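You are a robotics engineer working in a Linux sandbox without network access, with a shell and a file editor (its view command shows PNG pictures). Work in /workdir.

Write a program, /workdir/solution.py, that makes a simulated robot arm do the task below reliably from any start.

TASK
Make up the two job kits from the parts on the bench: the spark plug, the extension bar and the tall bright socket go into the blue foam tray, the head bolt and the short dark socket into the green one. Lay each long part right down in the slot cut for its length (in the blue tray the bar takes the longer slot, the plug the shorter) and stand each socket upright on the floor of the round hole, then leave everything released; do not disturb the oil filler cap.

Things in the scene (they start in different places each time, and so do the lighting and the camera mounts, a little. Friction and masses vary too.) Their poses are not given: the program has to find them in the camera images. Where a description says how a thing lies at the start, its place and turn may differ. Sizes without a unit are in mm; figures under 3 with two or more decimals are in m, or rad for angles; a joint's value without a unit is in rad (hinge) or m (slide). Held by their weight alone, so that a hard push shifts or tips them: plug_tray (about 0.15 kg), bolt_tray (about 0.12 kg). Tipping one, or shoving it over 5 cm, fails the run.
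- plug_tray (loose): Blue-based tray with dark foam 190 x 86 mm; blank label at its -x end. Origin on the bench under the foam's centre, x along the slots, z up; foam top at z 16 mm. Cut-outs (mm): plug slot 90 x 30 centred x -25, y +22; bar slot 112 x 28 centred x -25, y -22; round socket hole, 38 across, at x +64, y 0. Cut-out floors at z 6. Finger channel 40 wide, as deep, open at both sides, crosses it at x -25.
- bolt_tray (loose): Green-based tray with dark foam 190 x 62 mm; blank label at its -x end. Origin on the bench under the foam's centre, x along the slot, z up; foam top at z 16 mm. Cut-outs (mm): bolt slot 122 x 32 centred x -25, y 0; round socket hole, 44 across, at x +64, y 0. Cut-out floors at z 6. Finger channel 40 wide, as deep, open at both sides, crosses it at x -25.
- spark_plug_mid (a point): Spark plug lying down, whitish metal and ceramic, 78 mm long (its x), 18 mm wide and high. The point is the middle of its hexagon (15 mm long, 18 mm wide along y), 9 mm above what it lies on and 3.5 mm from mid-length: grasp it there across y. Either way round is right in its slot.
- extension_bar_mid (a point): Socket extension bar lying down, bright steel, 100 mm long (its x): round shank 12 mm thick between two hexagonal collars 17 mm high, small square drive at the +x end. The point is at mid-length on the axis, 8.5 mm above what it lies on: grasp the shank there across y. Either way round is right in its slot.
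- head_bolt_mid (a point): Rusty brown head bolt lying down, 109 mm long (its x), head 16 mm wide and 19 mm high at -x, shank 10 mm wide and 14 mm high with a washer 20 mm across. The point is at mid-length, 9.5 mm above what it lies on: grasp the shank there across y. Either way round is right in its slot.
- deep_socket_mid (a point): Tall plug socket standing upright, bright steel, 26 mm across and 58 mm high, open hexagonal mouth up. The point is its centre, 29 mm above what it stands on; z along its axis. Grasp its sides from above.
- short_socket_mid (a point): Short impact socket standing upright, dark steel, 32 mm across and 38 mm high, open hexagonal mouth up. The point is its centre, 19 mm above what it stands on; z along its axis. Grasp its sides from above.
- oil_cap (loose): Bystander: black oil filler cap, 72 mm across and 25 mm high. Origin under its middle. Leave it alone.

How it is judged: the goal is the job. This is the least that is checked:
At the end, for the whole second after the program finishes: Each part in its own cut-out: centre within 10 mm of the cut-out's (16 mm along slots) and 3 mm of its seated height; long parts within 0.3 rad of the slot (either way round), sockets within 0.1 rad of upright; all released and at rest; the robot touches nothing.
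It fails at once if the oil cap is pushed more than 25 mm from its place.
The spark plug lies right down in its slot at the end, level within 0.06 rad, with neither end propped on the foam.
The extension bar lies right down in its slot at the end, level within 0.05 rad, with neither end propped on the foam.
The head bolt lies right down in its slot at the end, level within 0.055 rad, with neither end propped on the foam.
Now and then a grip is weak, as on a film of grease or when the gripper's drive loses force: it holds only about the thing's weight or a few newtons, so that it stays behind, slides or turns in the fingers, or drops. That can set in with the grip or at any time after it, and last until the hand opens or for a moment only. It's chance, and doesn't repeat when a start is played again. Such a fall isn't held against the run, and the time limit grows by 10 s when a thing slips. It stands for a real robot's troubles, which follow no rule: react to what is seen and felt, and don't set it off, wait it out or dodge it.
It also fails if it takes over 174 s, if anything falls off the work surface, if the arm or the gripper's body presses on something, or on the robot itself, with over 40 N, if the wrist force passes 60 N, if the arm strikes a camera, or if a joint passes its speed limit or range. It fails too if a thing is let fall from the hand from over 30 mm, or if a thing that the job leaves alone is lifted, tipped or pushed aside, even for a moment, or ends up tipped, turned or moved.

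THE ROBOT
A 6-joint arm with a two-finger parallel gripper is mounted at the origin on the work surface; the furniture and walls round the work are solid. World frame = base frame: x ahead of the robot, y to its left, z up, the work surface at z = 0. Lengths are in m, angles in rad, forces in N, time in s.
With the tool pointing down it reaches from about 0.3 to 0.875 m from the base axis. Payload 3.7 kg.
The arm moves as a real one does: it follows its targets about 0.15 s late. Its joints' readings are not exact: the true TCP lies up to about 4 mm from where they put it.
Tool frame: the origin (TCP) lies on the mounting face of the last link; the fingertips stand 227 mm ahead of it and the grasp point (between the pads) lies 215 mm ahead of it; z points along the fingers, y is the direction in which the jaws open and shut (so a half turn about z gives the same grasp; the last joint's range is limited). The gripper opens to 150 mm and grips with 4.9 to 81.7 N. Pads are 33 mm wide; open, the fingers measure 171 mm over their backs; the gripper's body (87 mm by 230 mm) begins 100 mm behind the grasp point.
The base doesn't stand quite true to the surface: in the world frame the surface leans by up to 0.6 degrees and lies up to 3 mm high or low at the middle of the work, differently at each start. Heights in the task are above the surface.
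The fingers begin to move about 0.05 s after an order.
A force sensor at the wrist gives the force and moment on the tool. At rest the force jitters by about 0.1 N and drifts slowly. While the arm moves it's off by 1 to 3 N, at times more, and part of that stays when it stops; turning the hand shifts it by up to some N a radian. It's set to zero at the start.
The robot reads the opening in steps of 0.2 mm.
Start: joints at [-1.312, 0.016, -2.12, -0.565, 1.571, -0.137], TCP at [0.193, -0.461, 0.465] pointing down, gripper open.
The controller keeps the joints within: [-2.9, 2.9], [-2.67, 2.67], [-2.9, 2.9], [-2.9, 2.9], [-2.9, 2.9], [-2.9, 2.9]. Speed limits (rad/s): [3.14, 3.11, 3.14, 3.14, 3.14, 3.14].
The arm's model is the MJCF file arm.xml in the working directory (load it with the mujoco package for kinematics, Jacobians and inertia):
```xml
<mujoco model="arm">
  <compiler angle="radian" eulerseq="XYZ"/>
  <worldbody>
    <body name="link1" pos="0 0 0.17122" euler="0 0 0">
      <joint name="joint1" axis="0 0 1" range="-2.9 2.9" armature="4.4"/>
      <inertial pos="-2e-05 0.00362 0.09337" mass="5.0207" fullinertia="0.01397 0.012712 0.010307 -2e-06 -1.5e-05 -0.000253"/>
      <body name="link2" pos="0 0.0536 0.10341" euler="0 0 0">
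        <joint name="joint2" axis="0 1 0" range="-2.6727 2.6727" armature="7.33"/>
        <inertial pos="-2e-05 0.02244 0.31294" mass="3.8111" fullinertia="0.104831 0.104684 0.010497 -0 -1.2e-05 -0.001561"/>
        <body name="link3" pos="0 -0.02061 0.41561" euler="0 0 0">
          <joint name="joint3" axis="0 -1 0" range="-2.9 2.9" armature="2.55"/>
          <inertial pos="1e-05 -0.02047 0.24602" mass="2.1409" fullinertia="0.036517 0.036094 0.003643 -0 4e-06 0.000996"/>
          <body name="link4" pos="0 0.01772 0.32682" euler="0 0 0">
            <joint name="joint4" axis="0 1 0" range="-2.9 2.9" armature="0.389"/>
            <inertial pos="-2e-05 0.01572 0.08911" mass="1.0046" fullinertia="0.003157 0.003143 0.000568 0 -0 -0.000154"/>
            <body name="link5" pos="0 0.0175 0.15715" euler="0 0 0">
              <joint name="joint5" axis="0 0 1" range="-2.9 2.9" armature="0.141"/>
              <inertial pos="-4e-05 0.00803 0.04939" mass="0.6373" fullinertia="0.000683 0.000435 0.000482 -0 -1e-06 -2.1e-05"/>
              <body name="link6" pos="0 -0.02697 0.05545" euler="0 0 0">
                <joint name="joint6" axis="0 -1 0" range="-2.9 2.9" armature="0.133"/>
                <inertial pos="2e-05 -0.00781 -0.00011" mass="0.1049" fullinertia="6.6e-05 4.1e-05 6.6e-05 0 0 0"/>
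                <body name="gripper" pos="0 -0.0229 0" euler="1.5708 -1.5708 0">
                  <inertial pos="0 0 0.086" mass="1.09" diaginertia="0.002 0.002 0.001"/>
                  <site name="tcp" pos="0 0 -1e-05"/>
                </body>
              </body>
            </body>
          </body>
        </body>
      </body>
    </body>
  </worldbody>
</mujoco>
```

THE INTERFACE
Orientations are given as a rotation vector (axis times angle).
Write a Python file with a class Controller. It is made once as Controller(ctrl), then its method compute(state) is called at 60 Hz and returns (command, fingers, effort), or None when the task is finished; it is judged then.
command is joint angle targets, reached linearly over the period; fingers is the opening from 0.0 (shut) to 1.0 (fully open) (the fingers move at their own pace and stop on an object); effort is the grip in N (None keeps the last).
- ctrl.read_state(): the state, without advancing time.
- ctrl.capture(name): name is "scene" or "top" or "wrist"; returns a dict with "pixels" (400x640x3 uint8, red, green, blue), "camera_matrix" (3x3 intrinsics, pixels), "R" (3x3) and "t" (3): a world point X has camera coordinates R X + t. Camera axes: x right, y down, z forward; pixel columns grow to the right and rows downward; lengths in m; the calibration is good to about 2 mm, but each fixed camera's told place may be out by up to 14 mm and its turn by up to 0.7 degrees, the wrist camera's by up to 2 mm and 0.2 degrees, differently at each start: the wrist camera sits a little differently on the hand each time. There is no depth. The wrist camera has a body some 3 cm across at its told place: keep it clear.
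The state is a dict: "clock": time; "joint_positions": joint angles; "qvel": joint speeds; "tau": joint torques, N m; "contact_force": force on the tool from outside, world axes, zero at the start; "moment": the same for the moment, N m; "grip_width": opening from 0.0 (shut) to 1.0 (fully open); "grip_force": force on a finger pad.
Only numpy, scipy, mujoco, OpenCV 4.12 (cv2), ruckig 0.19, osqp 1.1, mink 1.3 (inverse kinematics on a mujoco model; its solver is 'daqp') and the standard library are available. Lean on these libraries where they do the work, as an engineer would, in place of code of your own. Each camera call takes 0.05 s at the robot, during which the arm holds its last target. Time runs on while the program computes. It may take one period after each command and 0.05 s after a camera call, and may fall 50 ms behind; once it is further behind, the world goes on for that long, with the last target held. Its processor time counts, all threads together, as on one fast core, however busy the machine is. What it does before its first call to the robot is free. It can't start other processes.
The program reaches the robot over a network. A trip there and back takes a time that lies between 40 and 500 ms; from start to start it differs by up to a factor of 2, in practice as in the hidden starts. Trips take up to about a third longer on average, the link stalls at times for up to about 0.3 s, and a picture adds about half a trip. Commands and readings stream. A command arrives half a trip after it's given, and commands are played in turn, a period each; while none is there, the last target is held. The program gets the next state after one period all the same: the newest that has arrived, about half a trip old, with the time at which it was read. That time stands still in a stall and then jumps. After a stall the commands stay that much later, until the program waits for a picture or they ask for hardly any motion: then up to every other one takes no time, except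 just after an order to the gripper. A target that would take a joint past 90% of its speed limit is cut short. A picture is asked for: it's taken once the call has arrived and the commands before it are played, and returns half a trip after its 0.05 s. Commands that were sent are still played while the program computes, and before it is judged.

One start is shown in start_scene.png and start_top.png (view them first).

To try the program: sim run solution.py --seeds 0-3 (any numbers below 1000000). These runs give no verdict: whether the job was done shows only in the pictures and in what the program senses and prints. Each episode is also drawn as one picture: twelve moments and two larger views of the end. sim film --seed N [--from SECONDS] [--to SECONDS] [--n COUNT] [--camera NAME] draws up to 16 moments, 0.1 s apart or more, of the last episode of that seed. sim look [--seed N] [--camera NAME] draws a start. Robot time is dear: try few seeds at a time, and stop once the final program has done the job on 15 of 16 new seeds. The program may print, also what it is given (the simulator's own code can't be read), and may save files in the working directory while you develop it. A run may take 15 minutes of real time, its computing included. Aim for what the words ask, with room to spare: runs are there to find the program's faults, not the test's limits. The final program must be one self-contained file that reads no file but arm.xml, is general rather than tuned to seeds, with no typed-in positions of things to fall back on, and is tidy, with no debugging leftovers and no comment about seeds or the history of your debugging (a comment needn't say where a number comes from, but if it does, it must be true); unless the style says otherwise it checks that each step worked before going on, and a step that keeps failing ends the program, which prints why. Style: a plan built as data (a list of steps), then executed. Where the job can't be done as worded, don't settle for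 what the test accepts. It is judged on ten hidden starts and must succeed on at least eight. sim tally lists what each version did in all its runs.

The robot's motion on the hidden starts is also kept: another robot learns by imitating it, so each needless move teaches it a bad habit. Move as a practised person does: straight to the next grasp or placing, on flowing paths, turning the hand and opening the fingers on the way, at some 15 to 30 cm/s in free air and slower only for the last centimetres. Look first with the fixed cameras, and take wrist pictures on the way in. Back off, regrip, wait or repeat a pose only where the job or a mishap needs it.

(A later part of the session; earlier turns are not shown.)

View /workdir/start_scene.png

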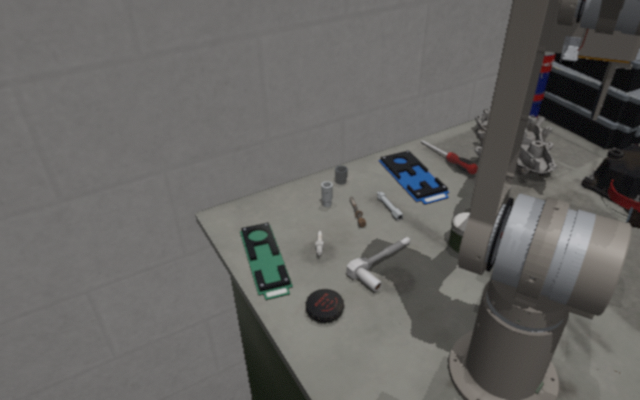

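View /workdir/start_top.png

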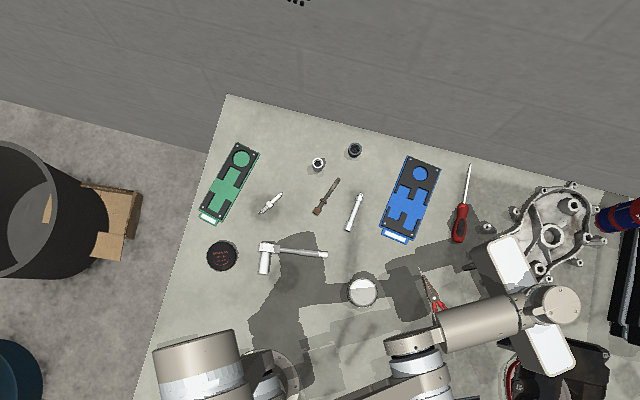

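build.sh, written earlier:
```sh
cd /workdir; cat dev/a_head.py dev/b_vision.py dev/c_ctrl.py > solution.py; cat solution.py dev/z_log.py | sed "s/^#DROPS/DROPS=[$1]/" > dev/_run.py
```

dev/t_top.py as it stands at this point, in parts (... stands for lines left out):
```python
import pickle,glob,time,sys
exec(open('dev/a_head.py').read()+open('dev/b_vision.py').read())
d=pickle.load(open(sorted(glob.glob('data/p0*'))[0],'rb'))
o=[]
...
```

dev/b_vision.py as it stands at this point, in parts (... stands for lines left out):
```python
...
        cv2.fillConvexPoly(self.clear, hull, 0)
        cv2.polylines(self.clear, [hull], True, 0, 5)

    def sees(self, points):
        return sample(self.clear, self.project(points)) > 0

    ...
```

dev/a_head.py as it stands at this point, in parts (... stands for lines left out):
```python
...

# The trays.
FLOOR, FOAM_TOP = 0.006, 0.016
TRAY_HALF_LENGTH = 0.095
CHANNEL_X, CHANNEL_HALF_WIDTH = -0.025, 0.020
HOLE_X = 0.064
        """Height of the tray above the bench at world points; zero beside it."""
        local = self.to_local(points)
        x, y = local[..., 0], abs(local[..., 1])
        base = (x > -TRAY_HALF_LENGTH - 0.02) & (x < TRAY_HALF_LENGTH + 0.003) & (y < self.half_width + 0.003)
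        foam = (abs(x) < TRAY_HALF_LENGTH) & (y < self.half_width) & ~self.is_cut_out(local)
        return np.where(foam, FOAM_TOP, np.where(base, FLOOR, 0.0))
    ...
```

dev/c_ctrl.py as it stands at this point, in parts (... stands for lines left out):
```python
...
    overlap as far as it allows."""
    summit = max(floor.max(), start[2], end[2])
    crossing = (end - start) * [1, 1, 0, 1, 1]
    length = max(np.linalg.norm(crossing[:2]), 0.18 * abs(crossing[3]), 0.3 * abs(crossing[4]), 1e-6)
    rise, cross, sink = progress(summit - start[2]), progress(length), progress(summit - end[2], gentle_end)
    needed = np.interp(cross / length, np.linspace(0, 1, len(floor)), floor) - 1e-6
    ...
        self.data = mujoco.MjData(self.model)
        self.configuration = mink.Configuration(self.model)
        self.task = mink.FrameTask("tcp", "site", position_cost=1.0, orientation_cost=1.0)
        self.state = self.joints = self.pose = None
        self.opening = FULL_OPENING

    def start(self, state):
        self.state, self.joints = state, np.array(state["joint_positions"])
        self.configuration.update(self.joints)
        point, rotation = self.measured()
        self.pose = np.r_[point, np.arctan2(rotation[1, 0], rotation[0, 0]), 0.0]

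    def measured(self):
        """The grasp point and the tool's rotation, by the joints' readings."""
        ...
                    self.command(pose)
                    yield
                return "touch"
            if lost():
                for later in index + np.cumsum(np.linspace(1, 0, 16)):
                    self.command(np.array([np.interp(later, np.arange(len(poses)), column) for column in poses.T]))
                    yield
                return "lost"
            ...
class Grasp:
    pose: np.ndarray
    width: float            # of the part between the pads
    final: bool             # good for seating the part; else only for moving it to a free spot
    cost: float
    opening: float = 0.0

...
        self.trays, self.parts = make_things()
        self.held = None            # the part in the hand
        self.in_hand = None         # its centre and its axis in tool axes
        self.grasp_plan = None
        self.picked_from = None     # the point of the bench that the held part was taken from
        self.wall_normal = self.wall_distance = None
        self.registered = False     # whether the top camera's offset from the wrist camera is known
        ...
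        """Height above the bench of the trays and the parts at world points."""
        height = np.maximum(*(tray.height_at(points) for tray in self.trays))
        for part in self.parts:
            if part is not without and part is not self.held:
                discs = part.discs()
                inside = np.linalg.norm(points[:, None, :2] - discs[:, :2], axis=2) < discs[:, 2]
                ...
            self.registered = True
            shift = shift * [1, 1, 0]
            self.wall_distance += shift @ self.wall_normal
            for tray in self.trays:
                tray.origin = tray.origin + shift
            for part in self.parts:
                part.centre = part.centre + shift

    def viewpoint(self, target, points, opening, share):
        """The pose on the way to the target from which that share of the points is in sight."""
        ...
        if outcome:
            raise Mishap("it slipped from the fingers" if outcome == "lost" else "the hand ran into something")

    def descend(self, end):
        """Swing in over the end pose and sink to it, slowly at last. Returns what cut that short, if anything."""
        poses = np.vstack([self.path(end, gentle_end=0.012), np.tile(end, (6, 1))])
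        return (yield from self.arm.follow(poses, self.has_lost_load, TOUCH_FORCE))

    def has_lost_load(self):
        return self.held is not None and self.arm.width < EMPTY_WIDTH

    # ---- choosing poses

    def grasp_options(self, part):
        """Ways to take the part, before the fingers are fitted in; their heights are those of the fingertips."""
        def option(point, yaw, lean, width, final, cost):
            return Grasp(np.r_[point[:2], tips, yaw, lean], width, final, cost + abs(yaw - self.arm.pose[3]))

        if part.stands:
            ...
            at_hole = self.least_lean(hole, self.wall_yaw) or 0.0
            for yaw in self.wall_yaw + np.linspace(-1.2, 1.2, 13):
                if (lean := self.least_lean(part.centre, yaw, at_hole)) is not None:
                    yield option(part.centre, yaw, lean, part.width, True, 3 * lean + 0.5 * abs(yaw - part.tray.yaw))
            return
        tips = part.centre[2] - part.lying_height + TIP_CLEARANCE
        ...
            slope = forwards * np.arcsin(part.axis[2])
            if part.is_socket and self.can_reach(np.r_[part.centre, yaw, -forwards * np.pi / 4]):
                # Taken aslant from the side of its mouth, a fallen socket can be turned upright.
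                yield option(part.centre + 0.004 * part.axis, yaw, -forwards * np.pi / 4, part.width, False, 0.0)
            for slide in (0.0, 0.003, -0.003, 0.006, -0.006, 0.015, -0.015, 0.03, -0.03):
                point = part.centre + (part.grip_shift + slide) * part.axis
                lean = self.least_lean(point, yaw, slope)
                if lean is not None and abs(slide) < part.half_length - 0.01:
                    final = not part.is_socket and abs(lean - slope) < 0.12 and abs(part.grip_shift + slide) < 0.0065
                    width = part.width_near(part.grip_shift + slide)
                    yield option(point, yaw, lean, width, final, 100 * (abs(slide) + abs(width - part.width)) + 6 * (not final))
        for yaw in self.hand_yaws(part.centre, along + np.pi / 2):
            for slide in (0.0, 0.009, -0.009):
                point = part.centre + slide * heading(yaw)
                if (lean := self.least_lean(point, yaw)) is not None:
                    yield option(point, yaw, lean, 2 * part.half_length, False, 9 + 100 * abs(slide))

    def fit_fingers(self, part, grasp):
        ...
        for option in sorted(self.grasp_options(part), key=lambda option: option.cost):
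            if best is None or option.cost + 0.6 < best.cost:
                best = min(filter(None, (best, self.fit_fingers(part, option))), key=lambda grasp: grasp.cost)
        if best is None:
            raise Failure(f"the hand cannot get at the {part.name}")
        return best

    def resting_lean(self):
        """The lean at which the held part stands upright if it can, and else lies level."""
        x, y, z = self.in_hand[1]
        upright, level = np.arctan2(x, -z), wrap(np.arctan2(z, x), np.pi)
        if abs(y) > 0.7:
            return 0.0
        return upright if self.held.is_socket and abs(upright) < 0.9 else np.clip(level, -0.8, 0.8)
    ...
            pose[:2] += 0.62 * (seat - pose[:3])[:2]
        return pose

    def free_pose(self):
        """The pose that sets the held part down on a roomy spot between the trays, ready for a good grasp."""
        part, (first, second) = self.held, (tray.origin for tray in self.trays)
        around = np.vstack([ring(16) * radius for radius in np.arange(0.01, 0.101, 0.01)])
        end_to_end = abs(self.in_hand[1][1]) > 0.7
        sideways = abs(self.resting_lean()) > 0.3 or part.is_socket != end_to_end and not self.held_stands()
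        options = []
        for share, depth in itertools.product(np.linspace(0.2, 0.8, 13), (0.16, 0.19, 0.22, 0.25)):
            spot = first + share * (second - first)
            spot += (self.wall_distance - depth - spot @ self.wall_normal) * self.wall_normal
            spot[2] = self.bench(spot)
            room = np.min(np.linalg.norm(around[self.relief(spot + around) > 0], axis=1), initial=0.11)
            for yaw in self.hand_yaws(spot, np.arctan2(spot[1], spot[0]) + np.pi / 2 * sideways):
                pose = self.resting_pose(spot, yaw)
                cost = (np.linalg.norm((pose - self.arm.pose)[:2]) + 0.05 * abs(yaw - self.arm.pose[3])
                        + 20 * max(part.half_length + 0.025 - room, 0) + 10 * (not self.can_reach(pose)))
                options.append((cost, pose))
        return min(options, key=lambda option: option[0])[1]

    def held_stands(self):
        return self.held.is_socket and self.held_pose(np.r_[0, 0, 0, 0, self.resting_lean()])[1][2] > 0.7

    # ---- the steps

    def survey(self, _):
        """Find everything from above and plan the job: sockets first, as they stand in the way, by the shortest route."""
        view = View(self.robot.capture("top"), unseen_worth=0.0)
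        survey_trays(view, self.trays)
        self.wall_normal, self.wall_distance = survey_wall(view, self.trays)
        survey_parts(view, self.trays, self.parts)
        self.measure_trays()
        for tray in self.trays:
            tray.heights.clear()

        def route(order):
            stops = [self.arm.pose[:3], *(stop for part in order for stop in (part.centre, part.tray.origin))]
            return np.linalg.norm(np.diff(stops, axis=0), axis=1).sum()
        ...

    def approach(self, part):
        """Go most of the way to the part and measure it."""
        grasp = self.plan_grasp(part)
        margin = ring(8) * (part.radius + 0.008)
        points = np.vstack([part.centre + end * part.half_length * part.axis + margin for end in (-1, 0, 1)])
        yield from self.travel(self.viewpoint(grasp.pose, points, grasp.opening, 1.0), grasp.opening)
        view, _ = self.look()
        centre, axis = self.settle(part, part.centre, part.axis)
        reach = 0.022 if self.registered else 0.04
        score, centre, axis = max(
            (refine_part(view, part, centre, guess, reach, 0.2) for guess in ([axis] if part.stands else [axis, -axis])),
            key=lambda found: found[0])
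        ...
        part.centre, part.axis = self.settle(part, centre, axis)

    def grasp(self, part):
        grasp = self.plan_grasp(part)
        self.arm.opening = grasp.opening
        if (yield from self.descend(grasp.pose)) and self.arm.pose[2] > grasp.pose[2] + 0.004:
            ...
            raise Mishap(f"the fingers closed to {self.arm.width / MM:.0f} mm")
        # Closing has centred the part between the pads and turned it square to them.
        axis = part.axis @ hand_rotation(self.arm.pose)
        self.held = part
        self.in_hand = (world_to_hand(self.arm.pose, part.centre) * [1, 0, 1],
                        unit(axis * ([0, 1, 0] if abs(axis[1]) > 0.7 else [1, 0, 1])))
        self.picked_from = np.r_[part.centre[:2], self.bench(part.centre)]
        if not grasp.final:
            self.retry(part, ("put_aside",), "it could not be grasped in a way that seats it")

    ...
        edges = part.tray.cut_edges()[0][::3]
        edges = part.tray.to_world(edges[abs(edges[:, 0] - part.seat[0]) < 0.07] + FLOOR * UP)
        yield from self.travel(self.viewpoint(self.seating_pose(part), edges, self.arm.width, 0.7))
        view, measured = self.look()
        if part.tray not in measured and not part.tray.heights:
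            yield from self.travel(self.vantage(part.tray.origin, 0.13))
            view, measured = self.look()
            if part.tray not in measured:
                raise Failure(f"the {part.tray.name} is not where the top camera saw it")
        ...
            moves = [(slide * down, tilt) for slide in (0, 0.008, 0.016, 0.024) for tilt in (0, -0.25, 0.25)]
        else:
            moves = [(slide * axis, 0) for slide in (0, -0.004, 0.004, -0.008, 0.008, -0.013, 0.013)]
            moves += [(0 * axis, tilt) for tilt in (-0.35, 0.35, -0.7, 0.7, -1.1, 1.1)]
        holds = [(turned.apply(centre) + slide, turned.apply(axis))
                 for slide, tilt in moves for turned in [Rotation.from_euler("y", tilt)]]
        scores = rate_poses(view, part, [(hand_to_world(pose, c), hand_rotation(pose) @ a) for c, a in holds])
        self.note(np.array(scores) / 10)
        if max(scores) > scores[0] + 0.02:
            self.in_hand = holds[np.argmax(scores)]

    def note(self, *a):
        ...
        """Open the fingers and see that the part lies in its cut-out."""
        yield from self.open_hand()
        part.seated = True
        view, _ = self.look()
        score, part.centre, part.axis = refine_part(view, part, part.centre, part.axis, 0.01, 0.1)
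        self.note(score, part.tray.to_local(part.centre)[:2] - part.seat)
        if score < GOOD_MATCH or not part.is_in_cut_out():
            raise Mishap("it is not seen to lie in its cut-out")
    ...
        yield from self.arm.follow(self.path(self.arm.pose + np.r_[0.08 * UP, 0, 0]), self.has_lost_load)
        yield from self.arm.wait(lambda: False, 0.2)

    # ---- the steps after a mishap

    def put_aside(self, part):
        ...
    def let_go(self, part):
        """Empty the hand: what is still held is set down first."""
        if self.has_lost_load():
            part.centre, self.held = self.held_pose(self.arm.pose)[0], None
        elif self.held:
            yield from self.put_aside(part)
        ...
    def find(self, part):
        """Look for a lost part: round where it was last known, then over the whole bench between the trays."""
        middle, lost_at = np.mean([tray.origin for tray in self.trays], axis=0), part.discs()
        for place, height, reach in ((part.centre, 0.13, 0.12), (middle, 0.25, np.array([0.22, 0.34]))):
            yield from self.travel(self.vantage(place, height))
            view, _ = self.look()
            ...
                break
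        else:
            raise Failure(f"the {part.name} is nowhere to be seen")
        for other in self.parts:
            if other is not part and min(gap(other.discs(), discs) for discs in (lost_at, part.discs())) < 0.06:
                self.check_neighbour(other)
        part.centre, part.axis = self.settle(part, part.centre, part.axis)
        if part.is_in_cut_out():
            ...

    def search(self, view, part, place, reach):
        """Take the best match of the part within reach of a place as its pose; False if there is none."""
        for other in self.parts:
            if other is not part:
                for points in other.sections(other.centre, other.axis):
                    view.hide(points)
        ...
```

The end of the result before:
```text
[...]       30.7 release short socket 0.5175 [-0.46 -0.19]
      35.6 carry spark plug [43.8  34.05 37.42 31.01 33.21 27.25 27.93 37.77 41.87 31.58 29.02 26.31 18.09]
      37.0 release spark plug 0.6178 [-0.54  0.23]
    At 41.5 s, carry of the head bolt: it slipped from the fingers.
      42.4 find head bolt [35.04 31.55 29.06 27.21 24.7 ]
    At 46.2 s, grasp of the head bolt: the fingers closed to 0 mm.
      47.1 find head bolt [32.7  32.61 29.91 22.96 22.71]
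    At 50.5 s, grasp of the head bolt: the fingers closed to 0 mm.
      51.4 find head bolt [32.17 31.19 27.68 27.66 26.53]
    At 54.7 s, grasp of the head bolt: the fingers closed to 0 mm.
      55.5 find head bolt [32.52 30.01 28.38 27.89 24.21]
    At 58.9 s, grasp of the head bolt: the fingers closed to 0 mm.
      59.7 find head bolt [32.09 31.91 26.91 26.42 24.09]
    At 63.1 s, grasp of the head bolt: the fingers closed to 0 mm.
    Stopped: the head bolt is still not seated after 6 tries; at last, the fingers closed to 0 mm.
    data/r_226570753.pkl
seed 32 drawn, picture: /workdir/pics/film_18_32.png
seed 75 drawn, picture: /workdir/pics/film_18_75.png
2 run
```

```bash
cd /workdir; python dev/show.py data/r_226551201.pkl; cp m.png a.png; python dev/show.py data/r_226570753.pkl; cp m.png b.png
```

View /workdir/a.png

View /workdir/b.png

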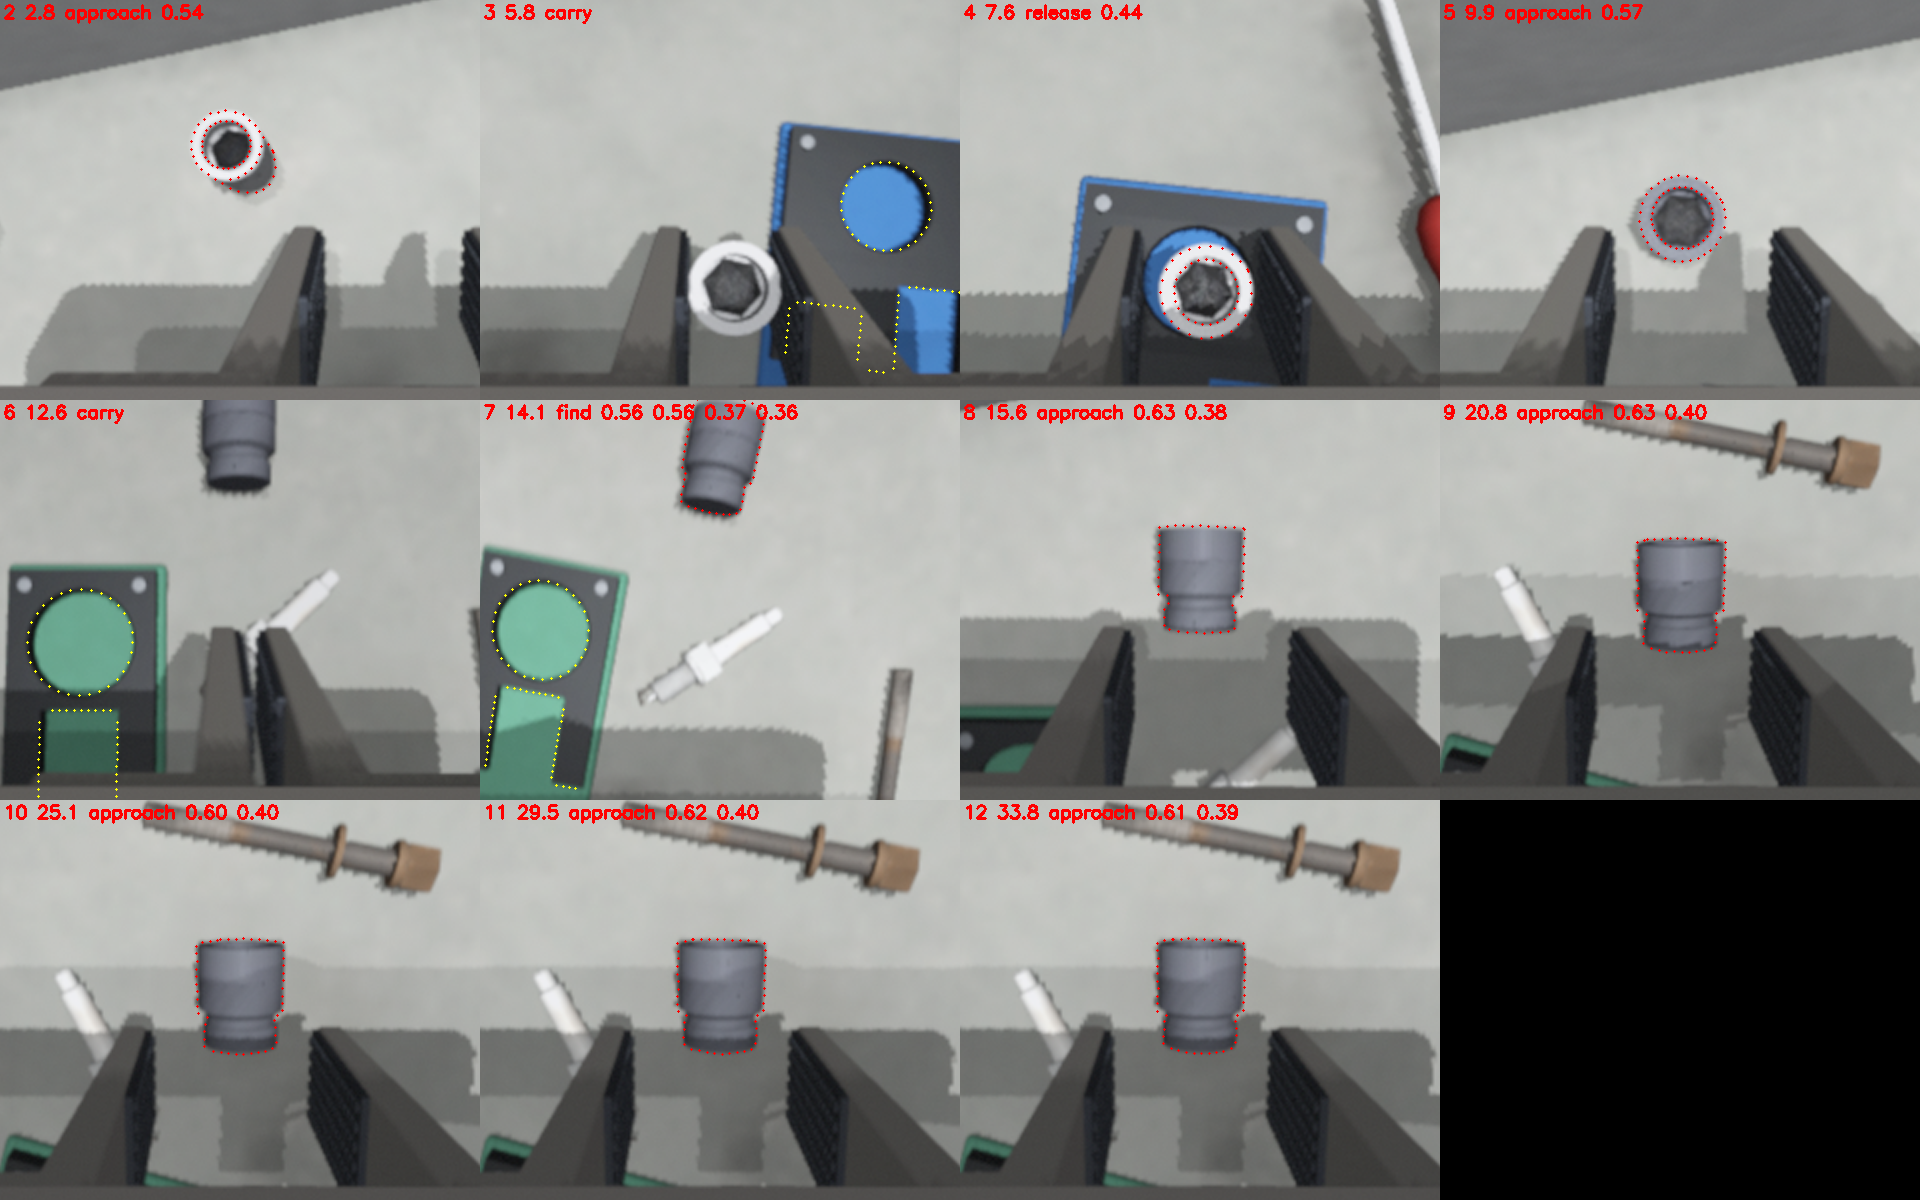

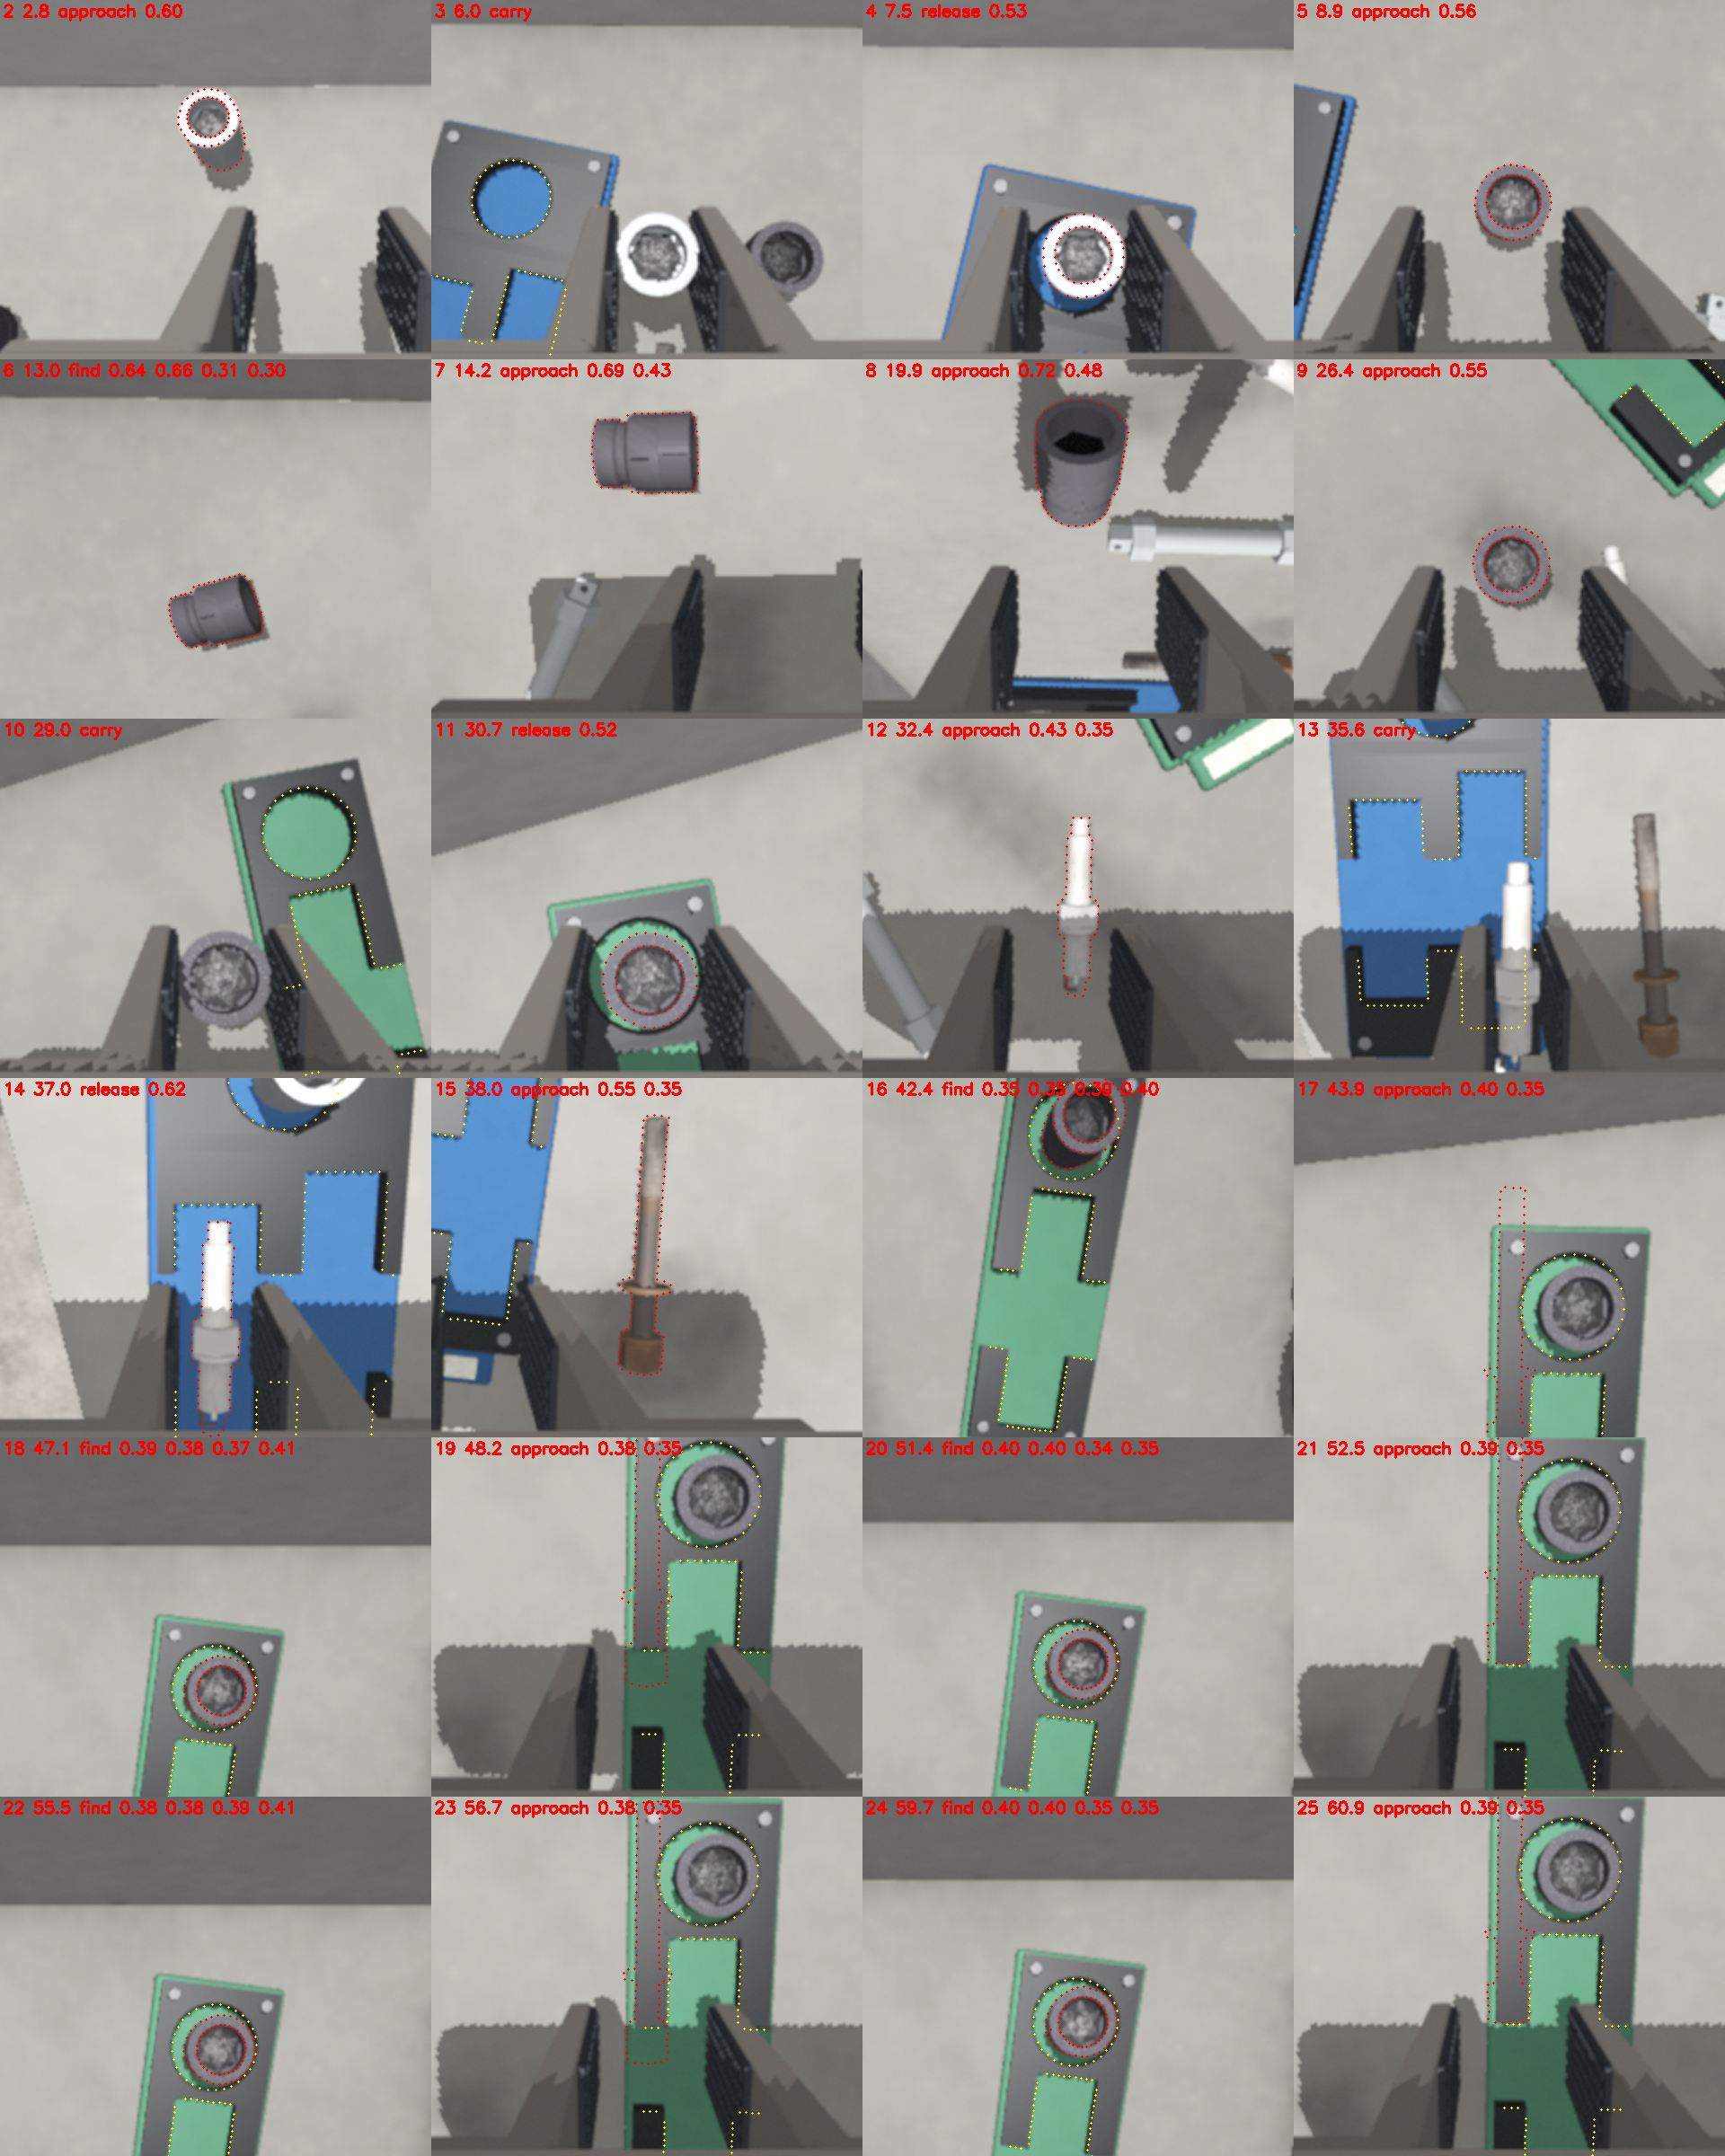

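```bash
cd /workdir; python - <<'E'
s=open('dev/b_vision.py').read()
s=s.replace("    def sees(self",'''    def hide_edges_of(self, tray):
        """Mask a tray's own edges, so that a strip of its foam does not pass for a part."""
        for z, rim in ((0.0, TRAY_RIM), (FLOOR, TRAY_RIM), (FLOOR, 0.0), (FOAM_TOP, 0.0)):
            corners = np.array([[1, 1, 0], [1, -1, 0], [-1, -1, 0], [-1, 1, 0]]) * [
                TRAY_HALF_LENGTH + rim, tray.half_width + rim, 0]
            cv2.polylines(self.clear, [self.project(tray.to_world(corners + z * UP)).round().astype(np.int32)], True, 0, 3)
        for z in (FLOOR, FOAM_TOP):
            for pixel in self.project(tray.to_world(tray.cut_edges()[0] + z * UP)).round().astype(int).tolist():
                cv2.circle(self.clear, pixel, 2, 0, -1)

    def sees(self''')
open('dev/b_vision.py','w').write(s)
s=open('dev/a_head.py').read()
s=s.replace("TRAY_HALF_LENGTH = 0.095","TRAY_HALF_LENGTH, TRAY_RIM = 0.095, 0.003").replace("(x < TRAY_HALF_LENGTH + 0.003) & (y < self.half_width + 0.003)","(x < TRAY_HALF_LENGTH + TRAY_RIM) & (y < self.half_width + TRAY_RIM)")
open('dev/a_head.py','w').write(s)
s=open('dev/c_ctrl.py').read()
s=s.replace("0.18 * abs(crossing[3]), 0.3 * abs(crossing[4])","0.2 * abs(crossing[3]), 0.36 * abs(crossing[4])")
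s=s.replace("""            if lost():
                for later""","""            if lost():
                self.lost_at, _ = self.measured()
                for later""").replace("self.state = self.joints = self.pose = None","self.state = self.joints = self.pose = self.lost_at = None")
s=s.replace("part.centre, self.held = self.held_pose(self.arm.pose)[0], None","part.centre, self.held = self.arm.lost_at, None")
s=s.replace("""        self.state, self.joints = state, np.array(state["joint_positions"])""","""        self.state, self.joints = state, np.array(state["joint_positions"])""")
s=s.replace("""        self.pose = np.r_[point, np.arctan2(rotation[1, 0], rotation[0, 0]), 0.0]
""","""        self.pose, self.lost_at = np.r_[point, np.arctan2(rotation[1, 0], rotation[0, 0]), 0.0], point
""")
s=s.replace("(part.centre, 0.13, 0.12)","(part.centre, 0.14, 0.14)")
s=s.replace("""        for other in self.parts:
            if other is not part:
                for points in""","""        for tray in self.trays:
            view.hide_edges_of(tray)
        for other in self.parts:
            if other is not part:
                for points in""")
s=s.replace("""        view, _ = self.look()
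        centre, axis = self.settle(part, part.centre, part.axis)""","""        view, _ = self.look()
        for tray in self.trays:
            view.hide_edges_of(tray)
        centre, axis = self.settle(part, part.centre, part.axis)""")
# relief must skip hypothetical copies too
s=s.replace("            if part is not without and part is not self.held:","            if part is not self.held and (without is None or part.name != without.name):")
s=s.replace("""    final: bool             # good for seating the part; else only for moving it to a free spot
""","""    purpose: str            # "seat" the part, or only "right" it or "shift" it on to a free spot
""").replace("def option(point, yaw, lean, width, final, cost):","def option(point, yaw, lean, width, purpose, cost):").replace("width, final, cost + abs(yaw - self.arm.pose[3]))","width, purpose, cost + abs(yaw - self.arm.pose[3]))")
s=s.replace("part.width, True, 3 * lean","part.width, \"seat\", 3 * lean").replace("part.width, False, 0.0)","part.width, \"right\", 0.0)").replace("2 * part.half_length, False, 9 +","2 * part.half_length, \"shift\", 13 +")
s=s.replace("""                    final = not part.is_socket and abs(lean - slope) < 0.12 and abs(part.grip_shift + slide) < 0.0065
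                    width = part.width_near(part.grip_shift + slide)
                    yield option(point, yaw, lean, width, final, 100 * (abs(slide) + abs(width - part.width)) + 6 * (not final))
""","""                    seats = not part.is_socket and abs(lean - slope) < 0.12 and abs(part.grip_shift + slide) < 0.0065
                    width = part.width_near(part.grip_shift + slide)
                    cost = 100 * (abs(slide) + abs(width - part.width)) + (0 if seats else 10)
                    yield option(point, yaw, lean, width, "seat" if seats else "shift", cost)
""").replace("if not grasp.final:",'if grasp.purpose != "seat":')
s=s.replace("""        if best is None:
            raise Failure(f"the hand cannot get at the {part.name}")
        return best
""","""        return best

    def choose_grasp(self, part):
        if (grasp := self.plan_grasp(part)) is None:
            raise Failure(f"the hand cannot get at the {part.name}")
        return grasp
""").replace("        grasp = self.plan_grasp(part)\n","        grasp = self.choose_grasp(part)\n")
a=s.index("    def free_pose"); b=s.index("    # ---- the steps\n")
s=s[:a]+'''    def free_pose(self):
        """The pose that sets the held part down on a roomy spot between the trays, from where it can be seated
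        or, if it is a socket that has to be laid down, turned upright."""
        part, (first, second) = self.held, (tray.origin for tray in self.trays)
        around = np.vstack([ring(16) * radius for radius in np.arange(0.01, 0.101, 0.01)])
        # The hand can only lean far to the side, and a fallen socket has to lie along the wall for that.
        end_to_end = abs(self.in_hand[1][1]) > 0.7
        lies = part.is_socket and abs(self.resting_lean()) < 0.3 and self.held_pose(self.arm.pose)[1][2] < 0.7
        sideways = abs(self.resting_lean()) > MOST_LEAN or lies != end_to_end
        options = []
        for share, depth in itertools.product(np.linspace(0.2, 0.8, 13), (0.15, 0.18, 0.21, 0.24)):
            spot = first + share * (second - first)
            spot += (self.wall_distance - depth - spot @ self.wall_normal) * self.wall_normal
            spot[2] = self.bench(spot)
            room = np.min(np.linalg.norm(around[self.relief(spot + around) > 0], axis=1), initial=0.11)
            for yaw in self.hand_yaws(spot, self.wall_yaw + np.pi / 2 * sideways):
                pose = self.resting_pose(spot, yaw)
                cost = (np.linalg.norm((pose - self.arm.pose)[:2]) + 0.05 * abs(yaw - self.arm.pose[3])
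                        + 20 * max(part.half_length + 0.03 - room, 0))
                options.append((cost, pose))
        poses = [pose for _, pose in sorted(options, key=lambda option: option[0]) if self.can_reach(pose)]
        if not poses:
            raise Failure(f"there is no free spot for the {part.name}")
        for pose in poses[:25]:
            centre, axis = self.settle(part, *self.held_pose(pose))
            grasp = self.plan_grasp(replace(part, centre=centre, axis=axis))
            if grasp and grasp.purpose != "shift":
                return pose
        return poses[0]

'''+s[b:]
s=s.replace("""        view, measured = self.look()
        if part.tray not in measured and""","""        view, measured = self.look()
        if part.tray not in measured and""")
s=s.replace("for tilt in (-0.35, 0.35, -0.7, 0.7, -1.1, 1.1)]","for tilt in (-0.45, 0.45, -0.8, 0.8, -1.2, 1.2)]")
s=s.replace("""        if max(scores) > scores[0] + 0.02:
            self.in_hand = holds[np.argmax(scores)]""","""        if max(scores) > max(scores[0] + 0.025, GOOD_MATCH):
            self.in_hand = holds[np.argmax(scores)]
            self.sunk = moves[np.argmax(scores)][0] @ down""")
s=s.replace("""        self.held = part
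""","""        self.held, self.sunk = part, 0.0
""").replace("        self.grasp_plan = None\n","        self.sunk = 0.0             # how far it seems to have slid down between the pads\n")
s=s.replace('''    def descend(self, end):
        """Swing in over the end pose and sink to it, slowly at last. Returns what cut that short, if anything."""
        poses = np.vstack([self.path(end, gentle_end=0.012), np.tile(end, (6, 1))])''','''    def descend(self, end):
        """Swing in over the end pose and sink to it, slowly at last. Returns what cut that short, if anything.

        How far a load has slid down is hard to see, so the hand sinks by that much more unless it feels the floor."""
        doubt = max(self.sunk, 0.0) if self.held else 0.0
        end = end - np.r_[doubt * UP, 0, 0]
        poses = np.vstack([self.path(end, gentle_end=0.012 + 1.3 * doubt), np.tile(end, (6, 1))])''')
open('dev/c_ctrl.py','w').write(s)
E
sh dev/build.sh "('carry','short socket',.65,7),('carry','head bolt',1.0,7),('set_down','extension bar',.25,7)"; sim run dev/_run.py --seeds 32,75 | grep -v " carry [a-z ]* \["
```

```text
seed 32: ran (78.53 s, 3.59 s of it while the program computed)
  peaks (forces smoothed over 0.04 s; joint_speed as a share of its limit): {'wrist_N': 24.05, 'joint_speed': 0.5}
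  printed:
      7.5 release tall socket 0.4387 [-0.74 -1.07]
    At 12.8 s, carry of the short socket: it slipped from the fingers.
      14.0 find short socket [58.06 28.76 28.73 28.57 26.75]
      14.0 find short socket [38.11 28.   19.58 15.51 14.6 ]
      34.0 release short socket 0.5631 [-0.23  0.45]
    At 39.1 s, set_down of the head bolt: it slipped from the fingers.
      40.0 find head bolt [51.3  30.58 30.42 27.16 25.69]
      45.2 release head bolt 0.4722 [-3.31  1.21]
      51.7 release spark plug 0.6016 [-0.91 -1.02]
    At 56.3 s, set_down of the extension bar: it slipped from the fingers.
      57.4 find extension bar [31.43 28.61 27.19 24.47 22.53]
    At 58.7 s, approach of the extension bar: it is not where it was expected.
      59.6 find extension bar [27.13 21.88 18.07 16.98 16.42]
      61.6 find extension bar [36.28 30.98 28.86 27.98 25.58]
    At 64.8 s, grasp of the extension bar: the fingers met something on the way down.
    At 65.0 s, find of the extension bar: the hand ran into something.
      65.9 find extension bar [28.06 27.33 22.82 17.76 17.15]
      67.9 find extension bar [35.33 29.78 27.03 24.85 23.95]
    At 71.0 s, grasp of the extension bar: the fingers met something on the way down.
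      71.9 find extension bar [28.08 25.91 20.38 17.41 17.21]
      74.0 find extension bar [35.41 29.18 27.68 25.58 25.  ]
    At 77.1 s, grasp of the extension bar: the fingers met something on the way down.
    Stopped: the extension bar is still not seated after 6 tries; at last, the fingers met something on the way down.
    data/r_226734309.pkl
seed 75: stopped at 63.64 s: the force at the wrist passed 60 N (63.64 s, 1.62 s of it while the program computed)
  peaks (forces smoothed over 0.04 s; joint_speed as a share of its limit): {'wrist_N': 60.34, 'joint_speed': 0.53}
  printed:
      7.5 release tall socket 0.5256 [ 0.22 -0.45]
    At 11.9 s, carry of the short socket: it slipped from the fingers.
      12.8 find short socket [67.04 29.63 28.61 27.34 26.17]
    At 19.4 s, approach of the short socket: the hand ran into something.
      20.5 find short socket [64.6  26.38 26.17 25.32 25.  ]
      34.0 release short socket 0.512 [-0.46 -0.18]
      40.4 release spark plug 0.6313 [ 0.09 -0.05]
    At 45.0 s, carry of the head bolt: it slipped from the fingers.
      45.9 find head bolt [47.07 28.74 26.32 15.66 14.75]
      58.0 release head bolt 0.4969 [-2.54 -0.09]
    At 63.5 s, set_down of the extension bar: it slipped from the fingers.
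seed 32 drawn, picture: /workdir/pics/film_20_32.png
seed 75 drawn, picture: /workdir/pics/film_20_75.png
2 run
```

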